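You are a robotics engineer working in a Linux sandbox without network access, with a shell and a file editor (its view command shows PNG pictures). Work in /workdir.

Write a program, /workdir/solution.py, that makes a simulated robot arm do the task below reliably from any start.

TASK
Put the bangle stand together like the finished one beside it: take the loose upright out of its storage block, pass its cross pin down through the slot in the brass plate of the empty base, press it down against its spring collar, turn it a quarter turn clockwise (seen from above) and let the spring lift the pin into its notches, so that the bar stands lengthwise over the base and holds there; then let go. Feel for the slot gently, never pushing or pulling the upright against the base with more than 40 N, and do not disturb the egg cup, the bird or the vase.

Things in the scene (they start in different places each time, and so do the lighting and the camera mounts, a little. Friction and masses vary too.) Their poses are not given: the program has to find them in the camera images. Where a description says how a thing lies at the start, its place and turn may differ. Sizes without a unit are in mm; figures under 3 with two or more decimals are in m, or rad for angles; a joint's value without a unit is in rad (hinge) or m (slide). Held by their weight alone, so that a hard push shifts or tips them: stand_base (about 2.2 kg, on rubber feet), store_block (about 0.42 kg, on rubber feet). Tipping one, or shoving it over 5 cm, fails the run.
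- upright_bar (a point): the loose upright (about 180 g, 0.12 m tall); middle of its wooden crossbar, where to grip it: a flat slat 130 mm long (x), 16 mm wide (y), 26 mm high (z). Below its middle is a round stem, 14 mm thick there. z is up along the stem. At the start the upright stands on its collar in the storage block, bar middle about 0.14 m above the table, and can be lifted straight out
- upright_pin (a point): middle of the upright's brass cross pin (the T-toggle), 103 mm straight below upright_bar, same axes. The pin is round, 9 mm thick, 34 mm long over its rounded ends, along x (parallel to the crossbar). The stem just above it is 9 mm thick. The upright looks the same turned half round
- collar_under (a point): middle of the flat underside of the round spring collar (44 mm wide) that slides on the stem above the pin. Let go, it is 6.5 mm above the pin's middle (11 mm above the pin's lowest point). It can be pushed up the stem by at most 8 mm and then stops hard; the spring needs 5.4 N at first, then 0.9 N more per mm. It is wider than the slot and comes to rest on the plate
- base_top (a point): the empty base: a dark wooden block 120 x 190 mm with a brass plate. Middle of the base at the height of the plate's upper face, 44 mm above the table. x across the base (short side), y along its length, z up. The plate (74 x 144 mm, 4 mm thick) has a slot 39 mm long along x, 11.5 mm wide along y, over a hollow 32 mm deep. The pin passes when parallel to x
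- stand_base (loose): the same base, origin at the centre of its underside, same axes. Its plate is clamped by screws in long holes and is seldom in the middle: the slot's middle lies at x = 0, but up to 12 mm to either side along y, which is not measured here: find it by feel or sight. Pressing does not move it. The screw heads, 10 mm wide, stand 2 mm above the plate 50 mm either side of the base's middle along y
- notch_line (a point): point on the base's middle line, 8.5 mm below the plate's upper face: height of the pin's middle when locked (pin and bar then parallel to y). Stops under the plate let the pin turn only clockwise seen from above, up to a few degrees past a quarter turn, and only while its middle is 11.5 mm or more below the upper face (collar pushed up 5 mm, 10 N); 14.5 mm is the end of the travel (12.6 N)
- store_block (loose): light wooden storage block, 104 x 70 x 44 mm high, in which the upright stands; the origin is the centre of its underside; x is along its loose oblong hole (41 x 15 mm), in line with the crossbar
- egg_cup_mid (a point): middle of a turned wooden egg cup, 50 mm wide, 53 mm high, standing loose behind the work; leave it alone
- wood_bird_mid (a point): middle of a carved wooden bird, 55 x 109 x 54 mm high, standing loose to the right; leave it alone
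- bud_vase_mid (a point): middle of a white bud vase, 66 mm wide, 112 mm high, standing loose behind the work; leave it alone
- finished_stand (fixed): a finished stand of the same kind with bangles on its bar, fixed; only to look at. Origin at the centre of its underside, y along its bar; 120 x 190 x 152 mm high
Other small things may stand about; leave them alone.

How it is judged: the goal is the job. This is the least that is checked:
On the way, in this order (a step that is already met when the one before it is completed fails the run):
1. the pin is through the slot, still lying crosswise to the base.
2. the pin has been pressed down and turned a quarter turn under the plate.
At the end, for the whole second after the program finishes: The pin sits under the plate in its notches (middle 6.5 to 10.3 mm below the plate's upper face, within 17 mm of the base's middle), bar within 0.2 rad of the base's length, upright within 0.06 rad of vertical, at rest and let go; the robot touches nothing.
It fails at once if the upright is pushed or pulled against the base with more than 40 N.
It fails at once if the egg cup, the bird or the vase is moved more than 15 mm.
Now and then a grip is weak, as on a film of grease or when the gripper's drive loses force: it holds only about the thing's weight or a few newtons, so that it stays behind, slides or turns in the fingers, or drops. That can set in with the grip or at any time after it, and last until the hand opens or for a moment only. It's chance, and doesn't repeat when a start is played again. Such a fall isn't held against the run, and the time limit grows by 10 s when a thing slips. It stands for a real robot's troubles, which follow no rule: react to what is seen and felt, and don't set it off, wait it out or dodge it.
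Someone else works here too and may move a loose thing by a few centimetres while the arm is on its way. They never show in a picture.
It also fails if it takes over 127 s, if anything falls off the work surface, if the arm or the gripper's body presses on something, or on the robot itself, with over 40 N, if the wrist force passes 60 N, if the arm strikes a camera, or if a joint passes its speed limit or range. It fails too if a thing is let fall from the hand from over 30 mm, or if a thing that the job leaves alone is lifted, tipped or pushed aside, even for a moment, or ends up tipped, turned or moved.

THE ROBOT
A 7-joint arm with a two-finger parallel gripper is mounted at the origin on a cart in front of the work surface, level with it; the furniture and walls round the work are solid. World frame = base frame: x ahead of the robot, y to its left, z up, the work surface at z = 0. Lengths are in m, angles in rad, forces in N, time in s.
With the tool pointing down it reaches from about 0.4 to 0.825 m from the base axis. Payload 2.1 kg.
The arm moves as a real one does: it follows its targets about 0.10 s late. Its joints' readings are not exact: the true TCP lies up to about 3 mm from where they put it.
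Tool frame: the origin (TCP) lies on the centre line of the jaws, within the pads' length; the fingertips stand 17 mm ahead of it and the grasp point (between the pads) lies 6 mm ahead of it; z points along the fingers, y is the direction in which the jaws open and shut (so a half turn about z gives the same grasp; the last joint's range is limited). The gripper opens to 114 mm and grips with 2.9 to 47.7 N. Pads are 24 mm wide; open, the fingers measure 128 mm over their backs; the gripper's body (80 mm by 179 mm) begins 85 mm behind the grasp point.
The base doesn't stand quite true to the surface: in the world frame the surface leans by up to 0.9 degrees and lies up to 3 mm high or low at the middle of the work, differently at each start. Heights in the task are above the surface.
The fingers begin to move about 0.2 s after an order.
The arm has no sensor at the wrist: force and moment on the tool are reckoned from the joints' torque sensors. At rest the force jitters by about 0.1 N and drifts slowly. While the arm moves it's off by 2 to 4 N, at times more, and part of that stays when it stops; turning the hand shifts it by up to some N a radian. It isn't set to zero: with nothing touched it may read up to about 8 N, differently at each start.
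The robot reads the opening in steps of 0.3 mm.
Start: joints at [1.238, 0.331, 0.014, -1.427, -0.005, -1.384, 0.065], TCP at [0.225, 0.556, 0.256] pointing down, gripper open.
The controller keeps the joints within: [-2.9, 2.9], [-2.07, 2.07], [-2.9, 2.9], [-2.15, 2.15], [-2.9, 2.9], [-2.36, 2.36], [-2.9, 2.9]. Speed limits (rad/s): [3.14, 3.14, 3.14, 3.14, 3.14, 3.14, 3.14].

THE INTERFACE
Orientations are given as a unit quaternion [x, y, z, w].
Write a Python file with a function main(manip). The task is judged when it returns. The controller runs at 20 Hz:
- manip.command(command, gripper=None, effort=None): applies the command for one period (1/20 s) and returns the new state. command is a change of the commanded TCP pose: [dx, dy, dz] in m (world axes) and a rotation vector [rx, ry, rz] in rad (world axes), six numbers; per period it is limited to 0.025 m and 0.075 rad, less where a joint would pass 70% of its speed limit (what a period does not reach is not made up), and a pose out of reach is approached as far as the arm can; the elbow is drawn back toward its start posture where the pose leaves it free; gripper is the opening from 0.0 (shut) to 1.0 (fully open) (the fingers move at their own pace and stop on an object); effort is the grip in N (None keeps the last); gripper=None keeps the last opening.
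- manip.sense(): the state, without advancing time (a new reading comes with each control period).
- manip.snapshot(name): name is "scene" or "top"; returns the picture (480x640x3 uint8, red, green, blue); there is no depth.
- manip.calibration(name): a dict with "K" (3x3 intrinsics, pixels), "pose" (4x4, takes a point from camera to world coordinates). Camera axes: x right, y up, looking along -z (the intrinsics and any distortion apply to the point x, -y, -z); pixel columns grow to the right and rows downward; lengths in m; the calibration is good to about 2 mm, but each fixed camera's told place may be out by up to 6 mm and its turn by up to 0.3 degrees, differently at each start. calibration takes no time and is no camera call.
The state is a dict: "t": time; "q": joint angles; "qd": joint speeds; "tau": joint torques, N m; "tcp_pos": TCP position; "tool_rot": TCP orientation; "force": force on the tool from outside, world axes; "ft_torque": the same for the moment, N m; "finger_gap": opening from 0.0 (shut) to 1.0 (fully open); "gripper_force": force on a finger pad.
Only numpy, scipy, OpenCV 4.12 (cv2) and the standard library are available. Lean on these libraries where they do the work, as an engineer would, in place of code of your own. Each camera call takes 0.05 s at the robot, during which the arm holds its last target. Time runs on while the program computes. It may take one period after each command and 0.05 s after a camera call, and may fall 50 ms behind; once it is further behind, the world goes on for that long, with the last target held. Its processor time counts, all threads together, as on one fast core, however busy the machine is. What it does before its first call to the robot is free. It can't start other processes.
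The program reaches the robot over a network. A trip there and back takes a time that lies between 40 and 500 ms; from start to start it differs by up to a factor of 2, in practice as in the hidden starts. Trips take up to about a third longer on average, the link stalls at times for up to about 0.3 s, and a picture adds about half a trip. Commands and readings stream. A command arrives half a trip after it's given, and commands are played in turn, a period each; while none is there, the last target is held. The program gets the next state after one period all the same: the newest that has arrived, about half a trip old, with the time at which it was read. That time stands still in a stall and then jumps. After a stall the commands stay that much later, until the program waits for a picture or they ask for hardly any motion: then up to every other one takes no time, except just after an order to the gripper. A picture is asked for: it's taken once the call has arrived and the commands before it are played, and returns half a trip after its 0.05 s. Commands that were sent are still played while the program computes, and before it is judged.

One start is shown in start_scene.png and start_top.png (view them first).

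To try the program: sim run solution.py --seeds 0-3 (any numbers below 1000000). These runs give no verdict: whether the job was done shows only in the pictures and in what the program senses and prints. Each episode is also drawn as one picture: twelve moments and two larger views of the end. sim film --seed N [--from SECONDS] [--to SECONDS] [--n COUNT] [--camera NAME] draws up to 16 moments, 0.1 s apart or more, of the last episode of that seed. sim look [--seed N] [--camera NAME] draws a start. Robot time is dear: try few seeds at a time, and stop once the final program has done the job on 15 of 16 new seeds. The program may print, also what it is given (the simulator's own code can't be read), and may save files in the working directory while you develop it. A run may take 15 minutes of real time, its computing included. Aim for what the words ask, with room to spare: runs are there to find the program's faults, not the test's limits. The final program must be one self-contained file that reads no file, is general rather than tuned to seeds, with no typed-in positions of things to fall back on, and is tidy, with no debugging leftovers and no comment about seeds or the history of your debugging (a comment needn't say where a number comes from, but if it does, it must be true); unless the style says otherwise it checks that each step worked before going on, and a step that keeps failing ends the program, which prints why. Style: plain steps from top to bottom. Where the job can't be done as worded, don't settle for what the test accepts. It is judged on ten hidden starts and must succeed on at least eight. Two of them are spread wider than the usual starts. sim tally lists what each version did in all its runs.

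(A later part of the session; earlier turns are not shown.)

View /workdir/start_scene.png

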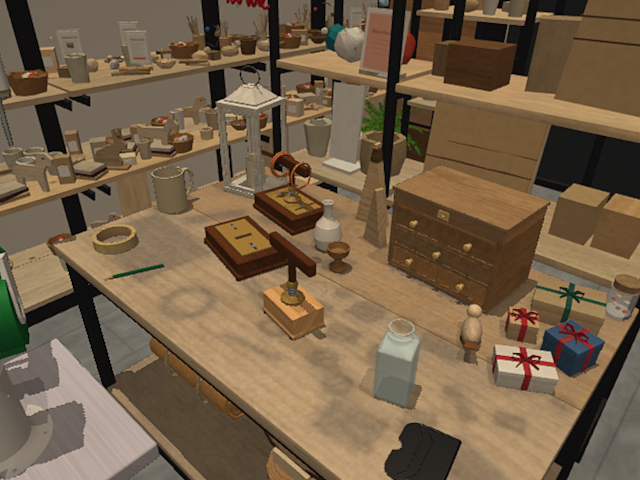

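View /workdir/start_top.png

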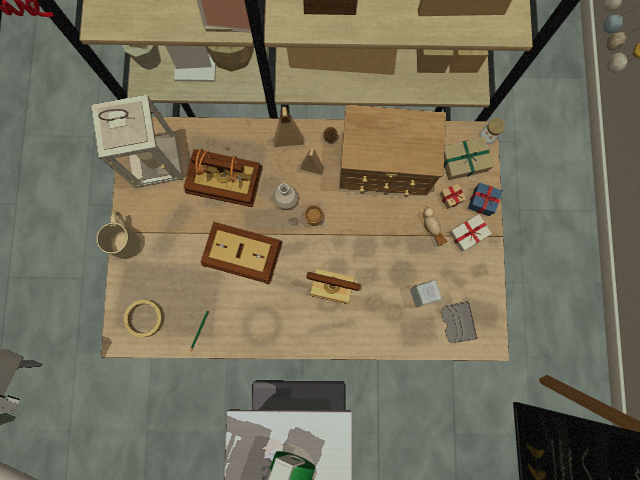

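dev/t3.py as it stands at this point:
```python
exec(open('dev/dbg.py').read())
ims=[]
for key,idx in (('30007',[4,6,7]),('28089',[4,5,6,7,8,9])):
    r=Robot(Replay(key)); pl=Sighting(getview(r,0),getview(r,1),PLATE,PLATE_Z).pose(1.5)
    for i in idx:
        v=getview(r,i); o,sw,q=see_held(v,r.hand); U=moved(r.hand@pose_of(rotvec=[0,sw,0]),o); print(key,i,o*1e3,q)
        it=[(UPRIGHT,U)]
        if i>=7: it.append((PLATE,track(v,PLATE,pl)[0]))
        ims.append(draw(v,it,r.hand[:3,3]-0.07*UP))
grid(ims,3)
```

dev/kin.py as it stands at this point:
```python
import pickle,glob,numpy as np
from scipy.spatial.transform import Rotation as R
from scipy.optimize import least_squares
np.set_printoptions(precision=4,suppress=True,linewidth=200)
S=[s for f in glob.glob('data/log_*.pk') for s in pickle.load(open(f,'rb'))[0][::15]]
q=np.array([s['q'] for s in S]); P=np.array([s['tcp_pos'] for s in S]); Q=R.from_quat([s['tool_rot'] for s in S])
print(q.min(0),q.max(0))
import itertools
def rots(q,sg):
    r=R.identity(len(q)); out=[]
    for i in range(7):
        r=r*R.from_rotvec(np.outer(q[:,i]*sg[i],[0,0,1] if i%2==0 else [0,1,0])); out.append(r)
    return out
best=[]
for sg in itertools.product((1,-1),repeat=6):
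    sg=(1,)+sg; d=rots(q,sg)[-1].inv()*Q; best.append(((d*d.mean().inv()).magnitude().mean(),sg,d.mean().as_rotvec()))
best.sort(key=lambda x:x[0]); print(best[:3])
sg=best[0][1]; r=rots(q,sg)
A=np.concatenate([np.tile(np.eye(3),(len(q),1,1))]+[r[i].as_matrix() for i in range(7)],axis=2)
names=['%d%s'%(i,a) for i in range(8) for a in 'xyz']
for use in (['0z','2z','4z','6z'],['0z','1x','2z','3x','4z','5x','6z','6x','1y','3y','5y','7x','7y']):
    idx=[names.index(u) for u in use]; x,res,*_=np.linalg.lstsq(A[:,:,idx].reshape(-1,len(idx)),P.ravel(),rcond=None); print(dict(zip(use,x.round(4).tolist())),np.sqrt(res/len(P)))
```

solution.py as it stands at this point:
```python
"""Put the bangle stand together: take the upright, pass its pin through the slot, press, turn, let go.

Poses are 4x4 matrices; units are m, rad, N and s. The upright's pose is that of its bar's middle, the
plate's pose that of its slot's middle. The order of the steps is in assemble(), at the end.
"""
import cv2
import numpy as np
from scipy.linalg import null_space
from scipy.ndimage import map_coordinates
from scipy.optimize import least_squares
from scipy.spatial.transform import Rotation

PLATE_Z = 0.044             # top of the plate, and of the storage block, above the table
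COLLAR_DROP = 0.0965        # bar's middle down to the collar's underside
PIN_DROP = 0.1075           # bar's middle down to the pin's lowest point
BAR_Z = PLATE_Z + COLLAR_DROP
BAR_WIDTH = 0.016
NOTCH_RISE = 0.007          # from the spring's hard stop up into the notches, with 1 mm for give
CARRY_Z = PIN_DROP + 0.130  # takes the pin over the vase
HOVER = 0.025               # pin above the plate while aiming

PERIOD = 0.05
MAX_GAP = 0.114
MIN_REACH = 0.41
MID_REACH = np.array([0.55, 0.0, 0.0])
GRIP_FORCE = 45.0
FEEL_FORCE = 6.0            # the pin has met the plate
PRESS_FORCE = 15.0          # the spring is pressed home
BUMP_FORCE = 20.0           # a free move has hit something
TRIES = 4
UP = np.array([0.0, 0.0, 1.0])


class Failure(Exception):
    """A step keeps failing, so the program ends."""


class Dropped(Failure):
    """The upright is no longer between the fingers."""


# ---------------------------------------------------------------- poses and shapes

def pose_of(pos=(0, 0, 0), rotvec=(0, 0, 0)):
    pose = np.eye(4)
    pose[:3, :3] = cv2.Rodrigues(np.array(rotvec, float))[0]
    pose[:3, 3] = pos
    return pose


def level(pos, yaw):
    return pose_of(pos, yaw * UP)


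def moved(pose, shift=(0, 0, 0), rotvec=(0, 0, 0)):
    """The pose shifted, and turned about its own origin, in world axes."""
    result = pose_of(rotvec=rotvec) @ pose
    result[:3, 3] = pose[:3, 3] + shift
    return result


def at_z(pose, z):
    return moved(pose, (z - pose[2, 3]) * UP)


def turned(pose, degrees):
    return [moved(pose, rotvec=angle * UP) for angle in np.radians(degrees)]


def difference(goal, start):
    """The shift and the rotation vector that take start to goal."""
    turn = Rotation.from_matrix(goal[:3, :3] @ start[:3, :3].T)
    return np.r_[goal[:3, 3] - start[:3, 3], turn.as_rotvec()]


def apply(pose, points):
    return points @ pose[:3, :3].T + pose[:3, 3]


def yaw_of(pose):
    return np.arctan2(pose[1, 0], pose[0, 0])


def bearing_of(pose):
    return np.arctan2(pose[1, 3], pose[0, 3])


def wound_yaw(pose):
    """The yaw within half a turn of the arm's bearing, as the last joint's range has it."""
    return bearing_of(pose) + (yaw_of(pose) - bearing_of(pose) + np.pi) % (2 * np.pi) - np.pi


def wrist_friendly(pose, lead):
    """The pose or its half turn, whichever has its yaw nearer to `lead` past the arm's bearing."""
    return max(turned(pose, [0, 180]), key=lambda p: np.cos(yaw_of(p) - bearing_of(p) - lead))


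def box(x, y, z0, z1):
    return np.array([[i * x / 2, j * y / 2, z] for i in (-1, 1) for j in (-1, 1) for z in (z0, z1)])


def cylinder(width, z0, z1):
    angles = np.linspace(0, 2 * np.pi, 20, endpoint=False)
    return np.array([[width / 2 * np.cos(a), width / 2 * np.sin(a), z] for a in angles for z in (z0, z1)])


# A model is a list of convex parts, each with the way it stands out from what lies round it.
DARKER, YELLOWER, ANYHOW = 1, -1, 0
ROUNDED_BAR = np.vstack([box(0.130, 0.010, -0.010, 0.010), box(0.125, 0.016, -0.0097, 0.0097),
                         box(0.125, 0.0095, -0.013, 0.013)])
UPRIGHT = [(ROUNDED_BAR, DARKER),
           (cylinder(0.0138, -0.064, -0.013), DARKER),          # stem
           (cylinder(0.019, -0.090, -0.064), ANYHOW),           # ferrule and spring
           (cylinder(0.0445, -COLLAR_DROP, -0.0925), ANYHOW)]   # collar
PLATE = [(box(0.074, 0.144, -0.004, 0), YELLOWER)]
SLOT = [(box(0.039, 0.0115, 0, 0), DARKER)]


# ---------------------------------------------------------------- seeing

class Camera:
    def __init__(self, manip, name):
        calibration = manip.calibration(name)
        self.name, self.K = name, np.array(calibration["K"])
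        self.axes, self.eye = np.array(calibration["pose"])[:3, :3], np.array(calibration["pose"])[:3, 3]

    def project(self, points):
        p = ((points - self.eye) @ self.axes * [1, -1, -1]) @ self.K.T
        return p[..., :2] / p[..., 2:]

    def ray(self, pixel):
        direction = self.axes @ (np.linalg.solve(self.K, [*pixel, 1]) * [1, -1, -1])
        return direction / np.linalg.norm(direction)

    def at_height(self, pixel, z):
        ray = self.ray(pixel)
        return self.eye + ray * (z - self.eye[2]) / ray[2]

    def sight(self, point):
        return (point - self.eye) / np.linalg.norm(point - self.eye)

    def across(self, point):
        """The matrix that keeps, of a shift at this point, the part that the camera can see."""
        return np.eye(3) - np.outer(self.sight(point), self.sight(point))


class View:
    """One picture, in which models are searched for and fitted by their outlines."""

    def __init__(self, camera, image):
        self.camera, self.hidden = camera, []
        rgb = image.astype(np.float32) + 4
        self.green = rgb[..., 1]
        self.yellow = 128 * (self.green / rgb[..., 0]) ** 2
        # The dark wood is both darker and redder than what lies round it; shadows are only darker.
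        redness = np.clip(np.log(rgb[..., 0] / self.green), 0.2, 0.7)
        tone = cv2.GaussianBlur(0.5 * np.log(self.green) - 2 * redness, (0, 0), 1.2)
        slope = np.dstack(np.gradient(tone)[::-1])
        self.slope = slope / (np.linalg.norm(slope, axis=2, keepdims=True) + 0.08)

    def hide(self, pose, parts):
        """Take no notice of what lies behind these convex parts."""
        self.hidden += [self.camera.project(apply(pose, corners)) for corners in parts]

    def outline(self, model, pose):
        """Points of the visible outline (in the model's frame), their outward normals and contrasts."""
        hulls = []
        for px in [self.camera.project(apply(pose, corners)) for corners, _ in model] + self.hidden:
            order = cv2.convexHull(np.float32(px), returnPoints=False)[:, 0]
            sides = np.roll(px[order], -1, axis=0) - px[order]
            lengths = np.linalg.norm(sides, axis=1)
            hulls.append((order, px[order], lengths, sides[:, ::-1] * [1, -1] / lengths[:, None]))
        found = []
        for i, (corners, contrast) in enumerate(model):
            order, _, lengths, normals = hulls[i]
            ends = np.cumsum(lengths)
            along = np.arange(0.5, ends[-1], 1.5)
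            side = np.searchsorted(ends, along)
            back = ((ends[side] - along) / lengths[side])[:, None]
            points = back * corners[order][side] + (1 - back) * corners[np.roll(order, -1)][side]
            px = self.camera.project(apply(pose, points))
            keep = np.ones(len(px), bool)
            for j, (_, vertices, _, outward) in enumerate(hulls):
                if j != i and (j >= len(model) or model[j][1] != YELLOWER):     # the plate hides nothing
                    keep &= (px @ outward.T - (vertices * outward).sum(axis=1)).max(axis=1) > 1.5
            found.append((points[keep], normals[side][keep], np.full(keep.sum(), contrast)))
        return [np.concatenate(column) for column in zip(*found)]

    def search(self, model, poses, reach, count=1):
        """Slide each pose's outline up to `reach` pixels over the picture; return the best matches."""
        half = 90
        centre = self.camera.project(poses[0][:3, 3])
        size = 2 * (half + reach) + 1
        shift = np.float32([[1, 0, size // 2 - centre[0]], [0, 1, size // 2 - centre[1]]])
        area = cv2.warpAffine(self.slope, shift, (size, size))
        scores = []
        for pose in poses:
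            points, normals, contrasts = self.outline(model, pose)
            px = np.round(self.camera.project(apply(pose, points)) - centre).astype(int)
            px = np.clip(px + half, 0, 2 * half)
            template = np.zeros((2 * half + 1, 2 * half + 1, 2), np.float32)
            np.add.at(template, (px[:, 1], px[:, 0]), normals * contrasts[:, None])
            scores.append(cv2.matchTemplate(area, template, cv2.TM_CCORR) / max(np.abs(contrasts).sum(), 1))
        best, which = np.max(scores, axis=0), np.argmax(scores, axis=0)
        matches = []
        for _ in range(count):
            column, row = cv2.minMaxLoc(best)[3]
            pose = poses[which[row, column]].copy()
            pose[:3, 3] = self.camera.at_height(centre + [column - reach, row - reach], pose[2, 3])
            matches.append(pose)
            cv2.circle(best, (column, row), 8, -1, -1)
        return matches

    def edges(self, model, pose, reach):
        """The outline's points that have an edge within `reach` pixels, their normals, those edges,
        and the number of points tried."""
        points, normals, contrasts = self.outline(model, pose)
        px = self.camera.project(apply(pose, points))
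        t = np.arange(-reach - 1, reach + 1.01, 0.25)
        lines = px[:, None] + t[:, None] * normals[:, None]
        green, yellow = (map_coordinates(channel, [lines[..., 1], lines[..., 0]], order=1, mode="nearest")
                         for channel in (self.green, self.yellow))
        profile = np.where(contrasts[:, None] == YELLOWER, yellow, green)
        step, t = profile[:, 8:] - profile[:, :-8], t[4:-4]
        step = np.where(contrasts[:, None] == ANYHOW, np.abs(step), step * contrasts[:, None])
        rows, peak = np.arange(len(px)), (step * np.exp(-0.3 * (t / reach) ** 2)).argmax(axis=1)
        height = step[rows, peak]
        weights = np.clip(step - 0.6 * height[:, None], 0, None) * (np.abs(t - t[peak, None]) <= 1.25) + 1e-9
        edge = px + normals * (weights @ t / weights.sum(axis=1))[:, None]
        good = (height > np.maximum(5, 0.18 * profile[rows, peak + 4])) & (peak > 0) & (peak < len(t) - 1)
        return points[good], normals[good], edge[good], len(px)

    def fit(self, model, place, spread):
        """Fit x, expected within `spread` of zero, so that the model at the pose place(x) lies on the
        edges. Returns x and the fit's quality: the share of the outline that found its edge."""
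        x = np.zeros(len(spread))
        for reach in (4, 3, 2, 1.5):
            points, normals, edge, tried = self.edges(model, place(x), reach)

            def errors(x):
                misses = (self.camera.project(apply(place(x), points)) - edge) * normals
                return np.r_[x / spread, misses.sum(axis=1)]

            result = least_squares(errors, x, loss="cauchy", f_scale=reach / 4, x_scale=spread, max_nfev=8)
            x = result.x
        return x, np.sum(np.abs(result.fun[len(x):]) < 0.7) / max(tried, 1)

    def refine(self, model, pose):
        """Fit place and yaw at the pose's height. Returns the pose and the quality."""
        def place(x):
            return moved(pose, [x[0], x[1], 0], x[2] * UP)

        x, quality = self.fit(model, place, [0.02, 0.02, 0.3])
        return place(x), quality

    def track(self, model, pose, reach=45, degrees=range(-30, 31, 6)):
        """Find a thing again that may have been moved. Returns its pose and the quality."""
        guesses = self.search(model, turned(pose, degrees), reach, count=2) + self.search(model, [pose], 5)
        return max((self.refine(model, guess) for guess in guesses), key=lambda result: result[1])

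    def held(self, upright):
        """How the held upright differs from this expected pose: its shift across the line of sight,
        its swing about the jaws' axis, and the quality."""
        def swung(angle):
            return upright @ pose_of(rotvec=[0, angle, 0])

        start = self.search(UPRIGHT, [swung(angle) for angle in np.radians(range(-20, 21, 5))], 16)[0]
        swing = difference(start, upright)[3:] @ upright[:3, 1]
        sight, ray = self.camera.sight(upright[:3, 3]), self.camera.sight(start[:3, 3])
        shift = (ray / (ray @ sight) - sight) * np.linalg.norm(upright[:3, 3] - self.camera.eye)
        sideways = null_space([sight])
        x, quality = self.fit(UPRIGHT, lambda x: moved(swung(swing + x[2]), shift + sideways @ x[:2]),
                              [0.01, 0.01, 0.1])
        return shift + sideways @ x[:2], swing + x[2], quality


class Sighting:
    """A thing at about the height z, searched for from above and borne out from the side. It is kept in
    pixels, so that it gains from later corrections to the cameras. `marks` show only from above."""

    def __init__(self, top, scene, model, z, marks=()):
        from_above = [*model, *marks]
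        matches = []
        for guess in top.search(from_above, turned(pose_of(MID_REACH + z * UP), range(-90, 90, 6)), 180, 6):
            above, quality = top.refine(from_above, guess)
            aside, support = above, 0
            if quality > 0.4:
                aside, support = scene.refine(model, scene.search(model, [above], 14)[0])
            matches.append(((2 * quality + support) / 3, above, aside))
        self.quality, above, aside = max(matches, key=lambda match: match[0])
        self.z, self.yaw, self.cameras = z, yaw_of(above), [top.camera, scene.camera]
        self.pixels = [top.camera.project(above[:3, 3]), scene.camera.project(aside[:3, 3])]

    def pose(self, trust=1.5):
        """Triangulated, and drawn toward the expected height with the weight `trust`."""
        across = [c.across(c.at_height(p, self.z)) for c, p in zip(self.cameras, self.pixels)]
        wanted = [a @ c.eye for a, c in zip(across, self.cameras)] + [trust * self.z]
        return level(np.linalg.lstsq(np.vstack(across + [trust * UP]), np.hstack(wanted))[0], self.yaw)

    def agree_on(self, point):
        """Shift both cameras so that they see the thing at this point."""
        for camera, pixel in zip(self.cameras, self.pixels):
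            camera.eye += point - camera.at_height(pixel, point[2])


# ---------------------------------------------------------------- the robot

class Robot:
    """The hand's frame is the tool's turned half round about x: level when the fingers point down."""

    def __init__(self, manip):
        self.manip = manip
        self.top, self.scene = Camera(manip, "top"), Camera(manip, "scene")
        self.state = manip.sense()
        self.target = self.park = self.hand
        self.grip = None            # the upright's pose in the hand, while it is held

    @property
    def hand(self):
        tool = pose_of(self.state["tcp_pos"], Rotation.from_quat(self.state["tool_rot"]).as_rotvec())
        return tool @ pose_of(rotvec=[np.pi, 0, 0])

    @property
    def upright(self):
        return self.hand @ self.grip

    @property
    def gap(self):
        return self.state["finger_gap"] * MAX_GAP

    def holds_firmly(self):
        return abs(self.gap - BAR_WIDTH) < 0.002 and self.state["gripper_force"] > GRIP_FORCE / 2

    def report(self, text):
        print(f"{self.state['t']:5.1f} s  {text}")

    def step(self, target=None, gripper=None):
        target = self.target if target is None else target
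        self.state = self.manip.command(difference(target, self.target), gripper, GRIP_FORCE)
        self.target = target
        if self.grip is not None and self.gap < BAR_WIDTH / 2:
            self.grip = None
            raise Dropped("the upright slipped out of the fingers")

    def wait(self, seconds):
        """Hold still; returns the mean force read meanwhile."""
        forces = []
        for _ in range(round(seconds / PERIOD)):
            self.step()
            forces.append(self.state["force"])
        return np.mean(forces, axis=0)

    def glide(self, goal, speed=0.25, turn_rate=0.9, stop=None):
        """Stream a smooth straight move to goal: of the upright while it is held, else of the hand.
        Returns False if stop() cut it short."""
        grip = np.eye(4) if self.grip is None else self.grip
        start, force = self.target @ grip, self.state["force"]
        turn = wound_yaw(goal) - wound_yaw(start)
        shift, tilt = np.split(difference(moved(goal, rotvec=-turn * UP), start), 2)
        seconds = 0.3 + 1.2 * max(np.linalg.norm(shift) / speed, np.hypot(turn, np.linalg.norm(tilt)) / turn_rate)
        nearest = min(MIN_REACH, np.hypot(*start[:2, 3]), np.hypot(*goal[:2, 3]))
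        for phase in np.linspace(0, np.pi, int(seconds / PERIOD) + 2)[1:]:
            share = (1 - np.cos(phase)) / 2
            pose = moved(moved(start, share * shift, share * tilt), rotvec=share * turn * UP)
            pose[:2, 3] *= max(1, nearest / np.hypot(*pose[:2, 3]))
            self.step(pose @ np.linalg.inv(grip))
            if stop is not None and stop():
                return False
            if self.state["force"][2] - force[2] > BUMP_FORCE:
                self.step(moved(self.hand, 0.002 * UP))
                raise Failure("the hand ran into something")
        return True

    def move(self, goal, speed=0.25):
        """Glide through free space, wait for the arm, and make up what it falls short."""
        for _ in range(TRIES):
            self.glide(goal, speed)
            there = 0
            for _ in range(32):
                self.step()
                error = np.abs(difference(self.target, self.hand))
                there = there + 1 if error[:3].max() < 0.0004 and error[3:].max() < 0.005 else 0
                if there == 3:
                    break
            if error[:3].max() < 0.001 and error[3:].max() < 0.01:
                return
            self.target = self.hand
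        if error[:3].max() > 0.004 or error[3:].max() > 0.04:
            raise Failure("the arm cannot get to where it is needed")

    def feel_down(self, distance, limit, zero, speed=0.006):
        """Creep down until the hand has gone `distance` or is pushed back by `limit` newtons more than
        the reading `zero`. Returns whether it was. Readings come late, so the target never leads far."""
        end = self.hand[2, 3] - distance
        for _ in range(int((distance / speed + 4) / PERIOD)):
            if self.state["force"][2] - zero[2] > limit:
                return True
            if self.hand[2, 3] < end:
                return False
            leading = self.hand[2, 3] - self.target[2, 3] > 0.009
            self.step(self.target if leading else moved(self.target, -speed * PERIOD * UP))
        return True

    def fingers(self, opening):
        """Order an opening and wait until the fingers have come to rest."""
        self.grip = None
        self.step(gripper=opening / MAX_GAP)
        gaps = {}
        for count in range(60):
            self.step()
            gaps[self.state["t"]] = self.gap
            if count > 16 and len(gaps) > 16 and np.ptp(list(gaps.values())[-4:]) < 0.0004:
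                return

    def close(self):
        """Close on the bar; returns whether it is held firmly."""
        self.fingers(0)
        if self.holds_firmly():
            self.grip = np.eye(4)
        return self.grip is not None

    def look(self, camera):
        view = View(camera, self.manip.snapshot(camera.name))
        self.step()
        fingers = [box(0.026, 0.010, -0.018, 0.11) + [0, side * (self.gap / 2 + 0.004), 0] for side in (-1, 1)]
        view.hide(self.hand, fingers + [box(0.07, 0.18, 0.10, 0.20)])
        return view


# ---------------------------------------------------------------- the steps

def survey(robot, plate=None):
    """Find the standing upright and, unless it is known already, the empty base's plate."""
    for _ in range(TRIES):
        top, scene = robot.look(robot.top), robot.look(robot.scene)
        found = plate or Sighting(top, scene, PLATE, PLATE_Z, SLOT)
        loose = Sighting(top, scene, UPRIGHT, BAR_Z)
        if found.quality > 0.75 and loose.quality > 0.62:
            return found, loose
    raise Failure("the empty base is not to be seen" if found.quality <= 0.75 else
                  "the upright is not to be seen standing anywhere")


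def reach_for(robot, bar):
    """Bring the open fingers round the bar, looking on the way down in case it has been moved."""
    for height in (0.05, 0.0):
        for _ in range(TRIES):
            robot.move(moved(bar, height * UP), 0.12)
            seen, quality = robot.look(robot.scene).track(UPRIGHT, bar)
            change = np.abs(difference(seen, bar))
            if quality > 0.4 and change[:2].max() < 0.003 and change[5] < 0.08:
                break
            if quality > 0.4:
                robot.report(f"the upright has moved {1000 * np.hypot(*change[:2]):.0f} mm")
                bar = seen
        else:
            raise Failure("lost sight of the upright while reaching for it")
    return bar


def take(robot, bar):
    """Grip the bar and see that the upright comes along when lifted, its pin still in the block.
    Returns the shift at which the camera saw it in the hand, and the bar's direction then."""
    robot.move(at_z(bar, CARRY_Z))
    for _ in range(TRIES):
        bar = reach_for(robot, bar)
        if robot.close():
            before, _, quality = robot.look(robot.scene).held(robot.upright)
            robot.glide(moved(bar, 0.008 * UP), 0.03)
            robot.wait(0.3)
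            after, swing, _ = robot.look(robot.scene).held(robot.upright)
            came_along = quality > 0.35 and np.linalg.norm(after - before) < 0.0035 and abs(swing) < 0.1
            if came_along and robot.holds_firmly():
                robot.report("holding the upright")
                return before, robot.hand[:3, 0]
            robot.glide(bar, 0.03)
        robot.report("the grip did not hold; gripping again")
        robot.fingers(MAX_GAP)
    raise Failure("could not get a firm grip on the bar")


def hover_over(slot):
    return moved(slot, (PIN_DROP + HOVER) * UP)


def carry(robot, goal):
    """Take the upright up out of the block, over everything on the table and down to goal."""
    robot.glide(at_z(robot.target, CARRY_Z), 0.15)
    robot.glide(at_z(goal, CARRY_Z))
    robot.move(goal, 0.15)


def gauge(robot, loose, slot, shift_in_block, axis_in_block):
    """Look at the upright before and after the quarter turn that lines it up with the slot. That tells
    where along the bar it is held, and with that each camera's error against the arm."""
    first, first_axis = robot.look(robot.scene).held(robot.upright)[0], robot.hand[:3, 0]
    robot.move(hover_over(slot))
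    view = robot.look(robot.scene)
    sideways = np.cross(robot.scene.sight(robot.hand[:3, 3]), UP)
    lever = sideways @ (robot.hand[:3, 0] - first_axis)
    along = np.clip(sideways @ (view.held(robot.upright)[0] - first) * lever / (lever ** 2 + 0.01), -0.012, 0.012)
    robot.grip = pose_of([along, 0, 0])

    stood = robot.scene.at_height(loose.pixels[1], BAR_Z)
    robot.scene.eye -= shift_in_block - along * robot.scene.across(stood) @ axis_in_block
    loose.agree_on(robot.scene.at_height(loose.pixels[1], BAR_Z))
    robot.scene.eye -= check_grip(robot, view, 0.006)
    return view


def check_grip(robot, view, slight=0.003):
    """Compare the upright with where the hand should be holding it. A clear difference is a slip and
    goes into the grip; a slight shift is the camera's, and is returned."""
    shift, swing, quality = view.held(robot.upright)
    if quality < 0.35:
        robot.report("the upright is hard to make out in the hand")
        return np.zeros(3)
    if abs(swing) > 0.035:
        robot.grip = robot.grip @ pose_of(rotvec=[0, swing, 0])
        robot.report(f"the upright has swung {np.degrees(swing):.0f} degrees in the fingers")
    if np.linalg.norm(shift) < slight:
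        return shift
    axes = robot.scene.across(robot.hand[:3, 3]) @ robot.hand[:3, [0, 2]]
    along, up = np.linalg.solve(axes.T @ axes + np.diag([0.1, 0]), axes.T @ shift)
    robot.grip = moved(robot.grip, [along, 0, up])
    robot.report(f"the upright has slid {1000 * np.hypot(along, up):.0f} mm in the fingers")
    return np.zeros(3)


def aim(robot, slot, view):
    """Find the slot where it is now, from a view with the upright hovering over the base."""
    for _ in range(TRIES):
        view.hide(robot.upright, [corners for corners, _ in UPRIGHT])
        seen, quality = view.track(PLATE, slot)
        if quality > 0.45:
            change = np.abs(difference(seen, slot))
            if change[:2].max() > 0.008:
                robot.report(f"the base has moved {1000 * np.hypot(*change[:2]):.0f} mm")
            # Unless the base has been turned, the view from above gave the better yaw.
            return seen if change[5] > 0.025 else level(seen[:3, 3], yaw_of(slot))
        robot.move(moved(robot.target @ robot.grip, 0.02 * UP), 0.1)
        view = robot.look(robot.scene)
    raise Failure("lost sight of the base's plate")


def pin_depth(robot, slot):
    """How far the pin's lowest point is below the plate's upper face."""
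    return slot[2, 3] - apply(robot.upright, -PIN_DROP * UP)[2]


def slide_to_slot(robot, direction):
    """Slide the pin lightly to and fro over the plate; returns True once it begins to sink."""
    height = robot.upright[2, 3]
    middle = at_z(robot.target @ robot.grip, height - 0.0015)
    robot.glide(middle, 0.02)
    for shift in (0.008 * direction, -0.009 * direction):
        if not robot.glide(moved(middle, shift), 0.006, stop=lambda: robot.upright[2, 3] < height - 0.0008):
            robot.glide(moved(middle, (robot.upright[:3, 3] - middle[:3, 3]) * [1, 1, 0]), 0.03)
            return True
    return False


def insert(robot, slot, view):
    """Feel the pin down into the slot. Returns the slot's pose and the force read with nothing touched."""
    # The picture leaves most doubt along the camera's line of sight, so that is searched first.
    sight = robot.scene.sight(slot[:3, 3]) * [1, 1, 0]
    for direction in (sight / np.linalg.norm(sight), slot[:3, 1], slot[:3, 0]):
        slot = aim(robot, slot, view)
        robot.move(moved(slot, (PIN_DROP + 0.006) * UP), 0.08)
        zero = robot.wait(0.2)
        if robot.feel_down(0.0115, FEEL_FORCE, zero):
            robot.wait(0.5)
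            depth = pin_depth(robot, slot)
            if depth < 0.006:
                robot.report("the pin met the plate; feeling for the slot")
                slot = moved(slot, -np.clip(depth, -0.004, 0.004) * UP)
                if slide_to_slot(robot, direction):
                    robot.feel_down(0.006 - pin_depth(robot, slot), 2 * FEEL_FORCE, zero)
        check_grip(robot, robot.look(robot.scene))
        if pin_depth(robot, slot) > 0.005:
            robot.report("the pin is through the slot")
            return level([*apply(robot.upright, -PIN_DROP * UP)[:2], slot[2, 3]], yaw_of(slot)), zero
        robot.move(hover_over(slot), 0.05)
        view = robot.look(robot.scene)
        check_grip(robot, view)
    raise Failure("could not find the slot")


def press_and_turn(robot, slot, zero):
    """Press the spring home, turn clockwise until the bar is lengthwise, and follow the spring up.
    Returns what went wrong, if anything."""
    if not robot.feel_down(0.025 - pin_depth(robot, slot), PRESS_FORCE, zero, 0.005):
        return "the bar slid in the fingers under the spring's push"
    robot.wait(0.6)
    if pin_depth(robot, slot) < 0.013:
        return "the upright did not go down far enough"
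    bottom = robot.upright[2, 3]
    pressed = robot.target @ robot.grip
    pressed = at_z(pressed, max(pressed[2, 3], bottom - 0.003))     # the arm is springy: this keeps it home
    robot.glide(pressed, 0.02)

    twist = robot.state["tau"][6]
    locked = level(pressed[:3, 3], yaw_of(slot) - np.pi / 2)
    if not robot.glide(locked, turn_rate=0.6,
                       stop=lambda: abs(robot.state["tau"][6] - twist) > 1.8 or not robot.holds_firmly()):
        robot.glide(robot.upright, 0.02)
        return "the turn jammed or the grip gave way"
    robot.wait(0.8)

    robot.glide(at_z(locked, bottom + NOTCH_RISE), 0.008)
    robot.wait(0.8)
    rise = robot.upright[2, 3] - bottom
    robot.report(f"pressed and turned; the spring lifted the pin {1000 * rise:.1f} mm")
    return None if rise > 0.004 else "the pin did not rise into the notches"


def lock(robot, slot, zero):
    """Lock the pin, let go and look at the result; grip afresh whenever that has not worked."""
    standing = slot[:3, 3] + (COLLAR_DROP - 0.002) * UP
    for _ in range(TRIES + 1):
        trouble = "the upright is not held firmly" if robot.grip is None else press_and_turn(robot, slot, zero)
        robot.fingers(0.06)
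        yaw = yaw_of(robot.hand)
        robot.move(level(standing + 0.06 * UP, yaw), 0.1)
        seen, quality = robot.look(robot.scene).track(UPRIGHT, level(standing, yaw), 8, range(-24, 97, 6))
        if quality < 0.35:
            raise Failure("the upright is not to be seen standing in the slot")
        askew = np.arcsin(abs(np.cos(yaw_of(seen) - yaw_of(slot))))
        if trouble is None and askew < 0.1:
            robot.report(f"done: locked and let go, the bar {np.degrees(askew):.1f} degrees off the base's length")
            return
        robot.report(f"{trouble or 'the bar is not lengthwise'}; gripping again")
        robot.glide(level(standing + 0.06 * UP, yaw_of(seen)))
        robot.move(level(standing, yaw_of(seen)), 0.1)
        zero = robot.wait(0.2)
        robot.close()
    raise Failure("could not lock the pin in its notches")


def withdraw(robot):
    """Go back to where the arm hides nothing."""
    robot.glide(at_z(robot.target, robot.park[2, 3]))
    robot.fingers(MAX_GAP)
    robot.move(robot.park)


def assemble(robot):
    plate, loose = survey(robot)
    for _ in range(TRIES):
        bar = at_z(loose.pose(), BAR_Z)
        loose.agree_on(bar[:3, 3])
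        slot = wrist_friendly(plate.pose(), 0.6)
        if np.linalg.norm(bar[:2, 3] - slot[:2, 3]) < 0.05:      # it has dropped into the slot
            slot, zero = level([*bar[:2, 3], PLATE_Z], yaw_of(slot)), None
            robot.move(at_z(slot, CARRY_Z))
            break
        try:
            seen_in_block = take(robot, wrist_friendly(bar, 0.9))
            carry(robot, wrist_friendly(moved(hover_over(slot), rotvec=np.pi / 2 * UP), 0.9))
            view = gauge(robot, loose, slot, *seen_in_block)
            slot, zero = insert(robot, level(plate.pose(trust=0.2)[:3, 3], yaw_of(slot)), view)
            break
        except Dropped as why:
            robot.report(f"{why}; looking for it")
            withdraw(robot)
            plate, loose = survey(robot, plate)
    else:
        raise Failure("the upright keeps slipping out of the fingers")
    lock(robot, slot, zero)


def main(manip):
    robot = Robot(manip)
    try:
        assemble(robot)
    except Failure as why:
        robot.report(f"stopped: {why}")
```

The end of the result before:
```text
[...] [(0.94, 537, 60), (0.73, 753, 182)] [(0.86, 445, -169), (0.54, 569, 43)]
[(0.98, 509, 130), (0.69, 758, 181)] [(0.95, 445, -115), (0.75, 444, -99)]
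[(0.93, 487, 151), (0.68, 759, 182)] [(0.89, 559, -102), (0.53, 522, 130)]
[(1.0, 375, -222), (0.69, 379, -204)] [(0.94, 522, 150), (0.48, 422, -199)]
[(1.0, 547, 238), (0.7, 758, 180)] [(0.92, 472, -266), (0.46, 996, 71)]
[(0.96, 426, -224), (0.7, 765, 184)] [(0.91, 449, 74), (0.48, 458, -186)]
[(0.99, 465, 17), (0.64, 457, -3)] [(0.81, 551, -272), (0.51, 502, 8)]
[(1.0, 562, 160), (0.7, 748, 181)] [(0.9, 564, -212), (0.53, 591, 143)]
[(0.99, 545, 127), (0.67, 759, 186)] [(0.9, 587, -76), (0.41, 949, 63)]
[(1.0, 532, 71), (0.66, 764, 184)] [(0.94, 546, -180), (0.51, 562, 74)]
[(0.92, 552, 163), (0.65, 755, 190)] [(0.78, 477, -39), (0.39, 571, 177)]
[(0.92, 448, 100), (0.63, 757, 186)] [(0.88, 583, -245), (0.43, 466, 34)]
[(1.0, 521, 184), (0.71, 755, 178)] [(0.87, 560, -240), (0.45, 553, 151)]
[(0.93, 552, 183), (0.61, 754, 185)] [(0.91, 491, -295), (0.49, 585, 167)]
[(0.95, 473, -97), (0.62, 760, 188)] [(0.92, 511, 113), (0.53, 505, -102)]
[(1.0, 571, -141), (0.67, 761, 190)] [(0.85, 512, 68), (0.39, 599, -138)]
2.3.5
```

```bash
cd /workdir; python3 - <<'E'
s=open('solution.py').read()
s=s.replace('''        self.grip = None
        self.step(gripper=opening / MAX_GAP)
        gaps = {}
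        for count in range(60):
            self.step()
            gaps[self.state["t"]] = self.gap
            if count > 16 and len(gaps) > 16 and np.ptp(list(gaps.values())[-4:]) < 0.0004:
                return
''','''        self.grip, before, gaps = None, self.gap, {}
        self.step(gripper=opening / MAX_GAP)
        for _ in range(60):
            self.step()
            if abs(self.gap - before) > 0.002 or abs(self.gap - opening) < 0.002:
                gaps[self.state["t"]] = self.gap        # by time: a stalled link repeats its reading
            if len(gaps) >= 6 and np.ptp(list(gaps.values())[-6:]) < 0.0007:
                return
''')
open('solution.py','w').write(s)
E
sim run solution.py --seeds 100-107
```

```text
seed 100: ran (56.63 s, 1.51 s of it while the program computed)
  peaks (forces smoothed over 0.04 s; joint_speed as a share of its limit): {'wrist_N': 22.8, 'joint_speed': 0.33}
  printed:
     15.0 s  holding the upright
     29.7 s  the pin is through the slot
     37.5 s  the bar slid in the fingers under the spring's push; gripping again
     51.5 s  pressed and turned; the spring lifted the pin 5.2 mm
     55.0 s  done: locked and let go, the bar 0.8 degrees off the base's length
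seed 101: ran (53.94 s, 1.93 s of it while the program computed)
  peaks (forces smoothed over 0.04 s; joint_speed as a share of its limit): {'wrist_N': 20.92, 'joint_speed': 0.34}
  printed:
     14.0 s  holding the upright
     27.2 s  the pin is through the slot
     37.6 s  the turn jammed or the grip gave way; gripping again
     49.6 s  pressed and turned; the spring lifted the pin 6.4 mm
     52.4 s  done: locked and let go, the bar 0.1 degrees off the base's length
seed 102: ran (53.41 s, 1.25 s of it while the program computed)
  peaks (forces smoothed over 0.04 s; joint_speed as a share of its limit): {'wrist_N': 20.28, 'joint_speed': 0.46}; upsets: ['stand_base was moved 26 mm at 16.7 s']
  printed:
     14.6 s  holding the upright
     22.9 s  the base has moved 26 mm
     27.6 s  the pin is through the slot
     34.9 s  the bar slid in the fingers under the spring's push; gripping again
     48.9 s  pressed and turned; the spring lifted the pin 5.8 mm
     51.9 s  done: locked and let go, the bar 1.4 degrees off the base's length
seed 103: ran (44.8 s, 1.43 s of it while the program computed)
  peaks (forces smoothed over 0.04 s; joint_speed as a share of its limit): {'wrist_N': 19.14, 'joint_speed': 0.34}; upsets: ['stand_base was moved 18 mm at 4.6 s']
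  printed:
     15.7 s  holding the upright
     24.1 s  the base has moved 18 mm
     28.7 s  the pin is through the slot
     40.1 s  pressed and turned; the spring lifted the pin 5.6 mm
     43.3 s  done: locked and let go, the bar 0.8 degrees off the base's length
seed 104: ran (49.0 s, 2.95 s of it while the program computed)
  peaks (forces smoothed over 0.04 s; joint_speed as a share of its limit): {'wrist_N': 17.72, 'joint_speed': 0.45}
  printed:
     11.1 s  the upright has moved 8 mm
     14.2 s  the upright has moved 8 mm
     19.3 s  holding the upright
     32.9 s  the pin is through the slot
     44.1 s  pressed and turned; the spring lifted the pin 5.9 mm
     47.5 s  done: locked and let go, the bar 1.0 degrees off the base's length
seed 105: ran (45.55 s, 1.44 s of it while the program computed)
  peaks (forces smoothed over 0.04 s; joint_speed as a share of its limit): {'wrist_N': 19.18, 'joint_speed': 0.32}; upsets: ['stand_base was moved 29 mm at 20.0 s']
  printed:
     16.4 s  holding the upright
     25.3 s  the base has moved 28 mm
     29.9 s  the pin is through the slot
     40.5 s  pressed and turned; the spring lifted the pin 5.0 mm
     44.0 s  done: locked and let go, the bar 0.2 degrees off the base's length
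seed 106: ran (42.54 s, 1.52 s of it while the program computed)
  peaks (forces smoothed over 0.04 s; joint_speed as a share of its limit): {'wrist_N': 20.21, 'joint_speed': 0.33}
  printed:
     14.6 s  holding the upright
     27.2 s  the pin is through the slot
     37.8 s  pressed and turned; the spring lifted the pin 6.4 mm
     41.0 s  done: locked and let go, the bar 0.4 degrees off the base's length
seed 107: ran (43.83 s, 1.47 s of it while the program computed)
  peaks (forces smoothed over 0.04 s; joint_speed as a share of its limit): {'wrist_N': 18.05, 'joint_speed': 0.34}
  printed:
     15.9 s  holding the upright
     28.3 s  the pin is through the slot
     39.4 s  pressed and turned; the spring lifted the pin 5.5 mm
     42.3 s  done: locked and let go, the bar 0.4 degrees off the base's length
seed 100 drawn, picture: /workdir/pics/film_47_100.png
seed 101 drawn, picture: /workdir/pics/film_47_101.png
seed 102 drawn, picture: /workdir/pics/film_47_102.png
seed 103 drawn, picture: /workdir/pics/film_47_103.png
seed 104 drawn, picture: /workdir/pics/film_47_104.png
seed 105 drawn, picture: /workdir/pics/film_47_105.png
seed 106 drawn, picture: /workdir/pics/film_47_106.png
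seed 107 drawn, picture: /workdir/pics/film_47_107.png
8 run
```

```bash
cd /workdir; sim film --seed 100 --from 29 --to 38 --n 6; sim tally | tail -2; python3 - <<'E'
import cv2,numpy as np
ims=[cv2.imread('/workdir/pics/film_47_%d.png'%s)[675:] for s in (100,101,102,104)]
cv2.imwrite('/workdir/dev/z.png',np.vstack(ims))
E
cat solution.py dev/wrap.py > dev/try.py; sed -i 's/^        assemble(robot)/        assemble(robot)/; s/            carry(robot, wrist_friendly(moved/            return\n&/' dev/try.py; sim run dev/try.py --seeds 104
```

View /workdir/dev/z.png

```text
picture: /workdir/pics/part_1_100.png
version 7, dev/drop.py: 2 runs, on seeds 7,10; peak wrist force 43 N, highest fall 96 mm, largest shift of a thing to be left alone 0 mm
version 8, solution.py as it stands: 8 runs, on seeds 100-107; peak wrist force 23 N, highest fall 7 mm, largest shift of a thing to be left alone 5 mm
seed 104: ran (16.23 s, 1.33 s of it while the program computed)
  peaks (forces smoothed over 0.04 s; joint_speed as a share of its limit): {'wrist_N': 2.95, 'joint_speed': 0.32}
  printed:
    log 77239
     14.7 s  holding the upright
seed 104 drawn, picture: /workdir/pics/film_48_104.png
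1 run
```

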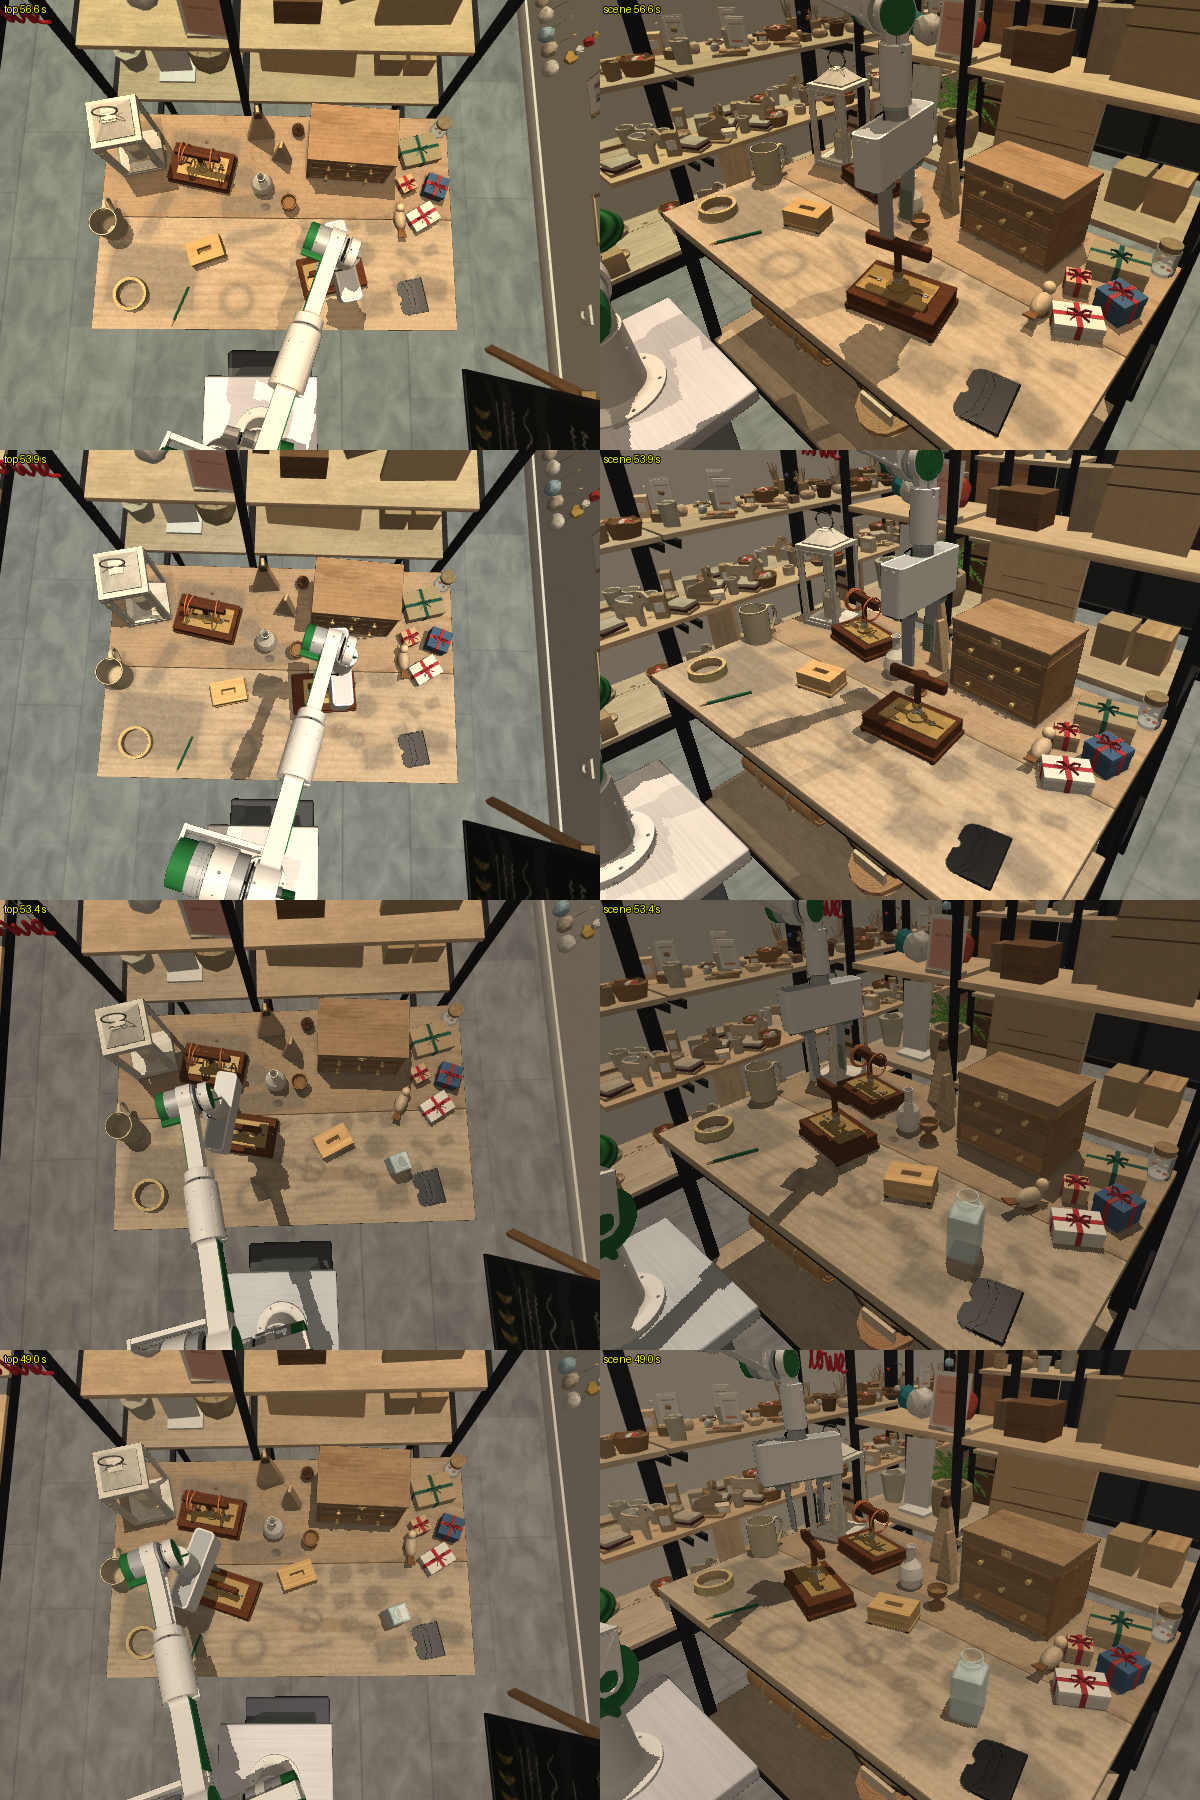

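```bash
cd /workdir; sed -i "s#^exec(open('dev/p1.py.*#exec(open('solution.py').read())#" dev/dbg.py; cat > dev/t7.py <<'E'
exec(open('dev/dbg.py').read())
import glob
ims=[]
for f in ['data/log_77239.pk']+sorted(glob.glob('data/log_*.pk')):
    key=f[-8:-3]
    r=Robot(Replay(key)); L=Sighting(getview(r,0),getview(r,1),UPRIGHT,BAR_Z); bar=at_z(L.pose(),BAR_Z); L.agree_on(bar[:3,3])
    for i in (2,3):
        v=getview(r,i); out=[]
        for g in v.search(UPRIGHT, turned(bar, range(-30,31,6)), 45, count=2) + v.search(UPRIGHT, [bar], 5)+[bar]:
            p,q=v.refine(UPRIGHT,g); out.append('%s %.2f'%((difference(p,bar)*[1e3,1e3,0,0,0,57.3])[[0,1,5]],q))
        print(key,i,out)
        if len(ims)<2: ims.append(draw(v,[(UPRIGHT,v.track(UPRIGHT,bar)[0])],bar[:3,3]-.04*UP,7,55))
grid(ims,2)
E
python3 dev/t7.py
```

View /workdir/dev/z.png

```text
77239 2 ['[-6.  -5.4  7.7] 0.52', '[ 20.3  18.1 -31.2] 0.25', '[-0.7 -0.6 -0.9] 0.59', '[-0.3 -0.4 -1.3] 0.59']
77239 3 ['[ 0.2  0.1 -1.6] 0.63', '[-10.3  -9.7  14.5] 0.40', '[ 0.2  0.  -1.6] 0.63', '[ 0.2  0.  -1.6] 0.63']
09667 2 ['[-0.  -0.1  0.2] 0.93', '[ 11.5 -30.1  -0.2] 0.42', '[-0.  -0.1  0.2] 0.93', '[-0.  -0.1  0.2] 0.93']
09667 3 ['[-0.2 -0.2  0.5] 0.89', '[ 13.2 -34.4  -0. ] 0.36', '[-0.2 -0.2  0.5] 0.89', '[-0.2 -0.2  0.5] 0.89']
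18059 2 ['[-0.1 -0.1 -0.3] 0.82', '[-4.2 -4.1  0.1] 0.48', '[-0.1 -0.1 -0.3] 0.82', '[-0.1 -0.1 -0.3] 0.82']
18059 3 ['[ 0.   0.  -0.3] 0.80', '[-5.8 -6.   0.4] 0.46', '[ 0.   0.  -0.3] 0.80', '[ 0.   0.  -0.3] 0.80']
20662 2 ['[-0.   0.  -0.6] 0.83', '[ 50.  -59.9  -4.3] 0.27', '[-0.   0.  -0.6] 0.83', '[-0.   0.  -0.6] 0.83']
20662 3 ['[-0.3  0.1 -0.7] 0.80', '[ 45.6 -58.3  -7.5] 0.25', '[-0.3  0.1 -0.7] 0.80', '[-0.3  0.1 -0.7] 0.80']
28089 2 ['[-0.5 -0.4 -0.7] 0.74', '[ 7.  25.4 -0.4] 0.44', '[-0.5 -0.4 -0.7] 0.74', '[-0.5 -0.4 -0.7] 0.74']
28089 3 ['[-0.4 -0.2 -0.7] 0.71', '[ 3.8 14.4 -0.5] 0.50', '[-0.4 -0.2 -0.7] 0.71', '[-0.4 -0.2 -0.7] 0.71']
30007 2 ['[ 0.2  0.  -1.3] 0.73', '[-9.1 16.7 -1.2] 0.45', '[ 0.2  0.  -1.3] 0.73', '[ 0.2  0.  -1.3] 0.73']
30007 3 ['[ 0.5 -0.3 -1.3] 0.64', '[-3.7  7.  -1.3] 0.49', '[ 0.5 -0.3 -1.3] 0.64', '[ 0.5 -0.3 -1.3] 0.64']
39301 2 ['[-0.1 -0.2 -0.8] 0.85', '[-0.7 32.1 -0.9] 0.44', '[-0.1 -0.2 -0.8] 0.85', '[-0.1 -0.2 -0.8] 0.85']
39301 3 ['[-0.1 -0.3 -0.9] 0.83', '[-2.4 71.9  0.8] 0.40', '[-0.1 -0.3 -0.9] 0.83', '[-0.1 -0.3 -0.9] 0.83']
49203 2 ['[-0.1 -0.1 -0.6] 0.78', '[126.3 220.8 -14.5] 0.34', '[-0.1 -0.1 -0.6] 0.78', '[-0.1 -0.1 -0.6] 0.78']
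49203 3 ['[-0.2 -0.2 -0.7] 0.82', '[140.1  38.2 -15.8] 0.24', '[-0.2 -0.2 -0.7] 0.82', '[-0.2 -0.2 -0.7] 0.82']
50250 2 ['[-0.4 -0.4 -0.3] 0.92', '[-14.  -14.9  -0.1] 0.41', '[-0.4 -0.4 -0.3] 0.92', '[-0.4 -0.4 -0.3] 0.92']
50250 3 ['[-0.   0.  -0.3] 0.86', '[-8.3 -8.6 -0.4] 0.49', '[-0.   0.  -0.3] 0.86', '[-0.   0.  -0.3] 0.86']
52882 2 ['[-0.1 -0.2 -0.1] 0.85', '[131.6  44.2 -31.7] 0.32', '[-0.1 -0.2 -0.1] 0.85', '[-0.1 -0.2 -0.1] 0.85']
52882 3 ['[-0.1 -0.1 -0. ] 0.83', '[ -6.  -12.3   0.1] 0.38', '[-0.1 -0.1 -0. ] 0.83', '[-0.1 -0.1 -0. ] 0.83']
62156 2 ['[-0.3 -0.3  0.6] 0.85', '[ -0.3 -28.3  -0.1] 0.38', '[-0.3 -0.3  0.6] 0.85', '[-0.3 -0.3  0.6] 0.85']
62156 3 ['[-0.4 -0.5  0.8] 0.80', '[ 27.4  16.4 -27.5] 0.25', '[-0.4 -0.5  0.8] 0.80', '[-0.4 -0.5  0.8] 0.80']
69055 2 ['[0.  0.1 0.7] 0.84', '[ 4.7 22.3  1.1] 0.42', '[0.  0.1 0.7] 0.84', '[0.  0.1 0.7] 0.84']
69055 3 ['[0.1 0.2 0.6] 0.84', '[ 4.8 22.5  0.8] 0.44', '[0.1 0.2 0.6] 0.84', '[0.1 0.2 0.6] 0.84']
77239 2 ['[-6.  -5.4  7.7] 0.52', '[ 20.3  18.1 -31.2] 0.25', '[-0.7 -0.6 -0.9] 0.59', '[-0.3 -0.4 -1.3] 0.59']
77239 3 ['[ 0.2  0.1 -1.6] 0.63', '[-10.3  -9.7  14.5] 0.40', '[ 0.2  0.  -1.6] 0.63', '[ 0.2  0.  -1.6] 0.63']
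87805 2 ['[ 0.1  0.1 -1.3] 0.86', '[-21.9 -13.2  -3.6] 0.38', '[ 0.1  0.1 -1.3] 0.86', '[ 0.1  0.1 -1.3] 0.86']
87805 3 ['[ 0.   0.1 -1.4] 0.80', '[-21.3 -12.7  -4.4] 0.32', '[ 0.   0.1 -1.4] 0.80', '[ 0.   0.1 -1.4] 0.80']
91037 2 ['[-0.1 -0.2 -0. ] 0.72', '[71.5 57.1  3.8] 0.23', '[-0.1 -0.2 -0. ] 0.72', '[-0.1 -0.2 -0. ] 0.72']
91037 3 ['[-0.2 -0.4 -0.2] 0.76', '[ 2.1 28.6  1.5] 0.35', '[-0.2 -0.4 -0.2] 0.76', '[-0.2 -0.4 -0.2] 0.76']
94197 2 ['[ 0.  -0.2 -0.2] 0.91', '[ 2.5 69.1 -9.1] 0.25', '[ 0.  -0.2 -0.2] 0.91', '[ 0.  -0.2 -0.2] 0.91']
94197 3 ['[ 0.  -0.1 -0.2] 0.87', '[-1.5 18.1 -0.1] 0.41', '[ 0.  -0.1 -0.2] 0.87', '[ 0.  -0.1 -0.2] 0.87']
95523 2 ['[ 0.6  0.3 -0.1] 0.88', '[  2.5 -31.6   0.2] 0.42', '[ 0.6  0.3 -0.1] 0.88', '[ 0.6  0.3 -0.1] 0.88']
95523 3 ['[ 0.6  0.3 -0.3] 0.84', '[  1.6 -32.   -1.1] 0.33', '[ 0.6  0.3 -0.3] 0.84', '[ 0.6  0.3 -0.3] 0.84']
97871 2 ['[-0.   0.  -0.2] 0.90', '[-8.8 22.8 -0.8] 0.42', '[-0.   0.  -0.2] 0.90', '[-0.   0.  -0.2] 0.90']
97871 3 ['[-0.3 -0.3  0.9] 0.83', '[129.3 140.  -26.3] 0.36', '[-0.4 -0.4  0.9] 0.83', '[-0.4 -0.4  0.9] 0.83']
```

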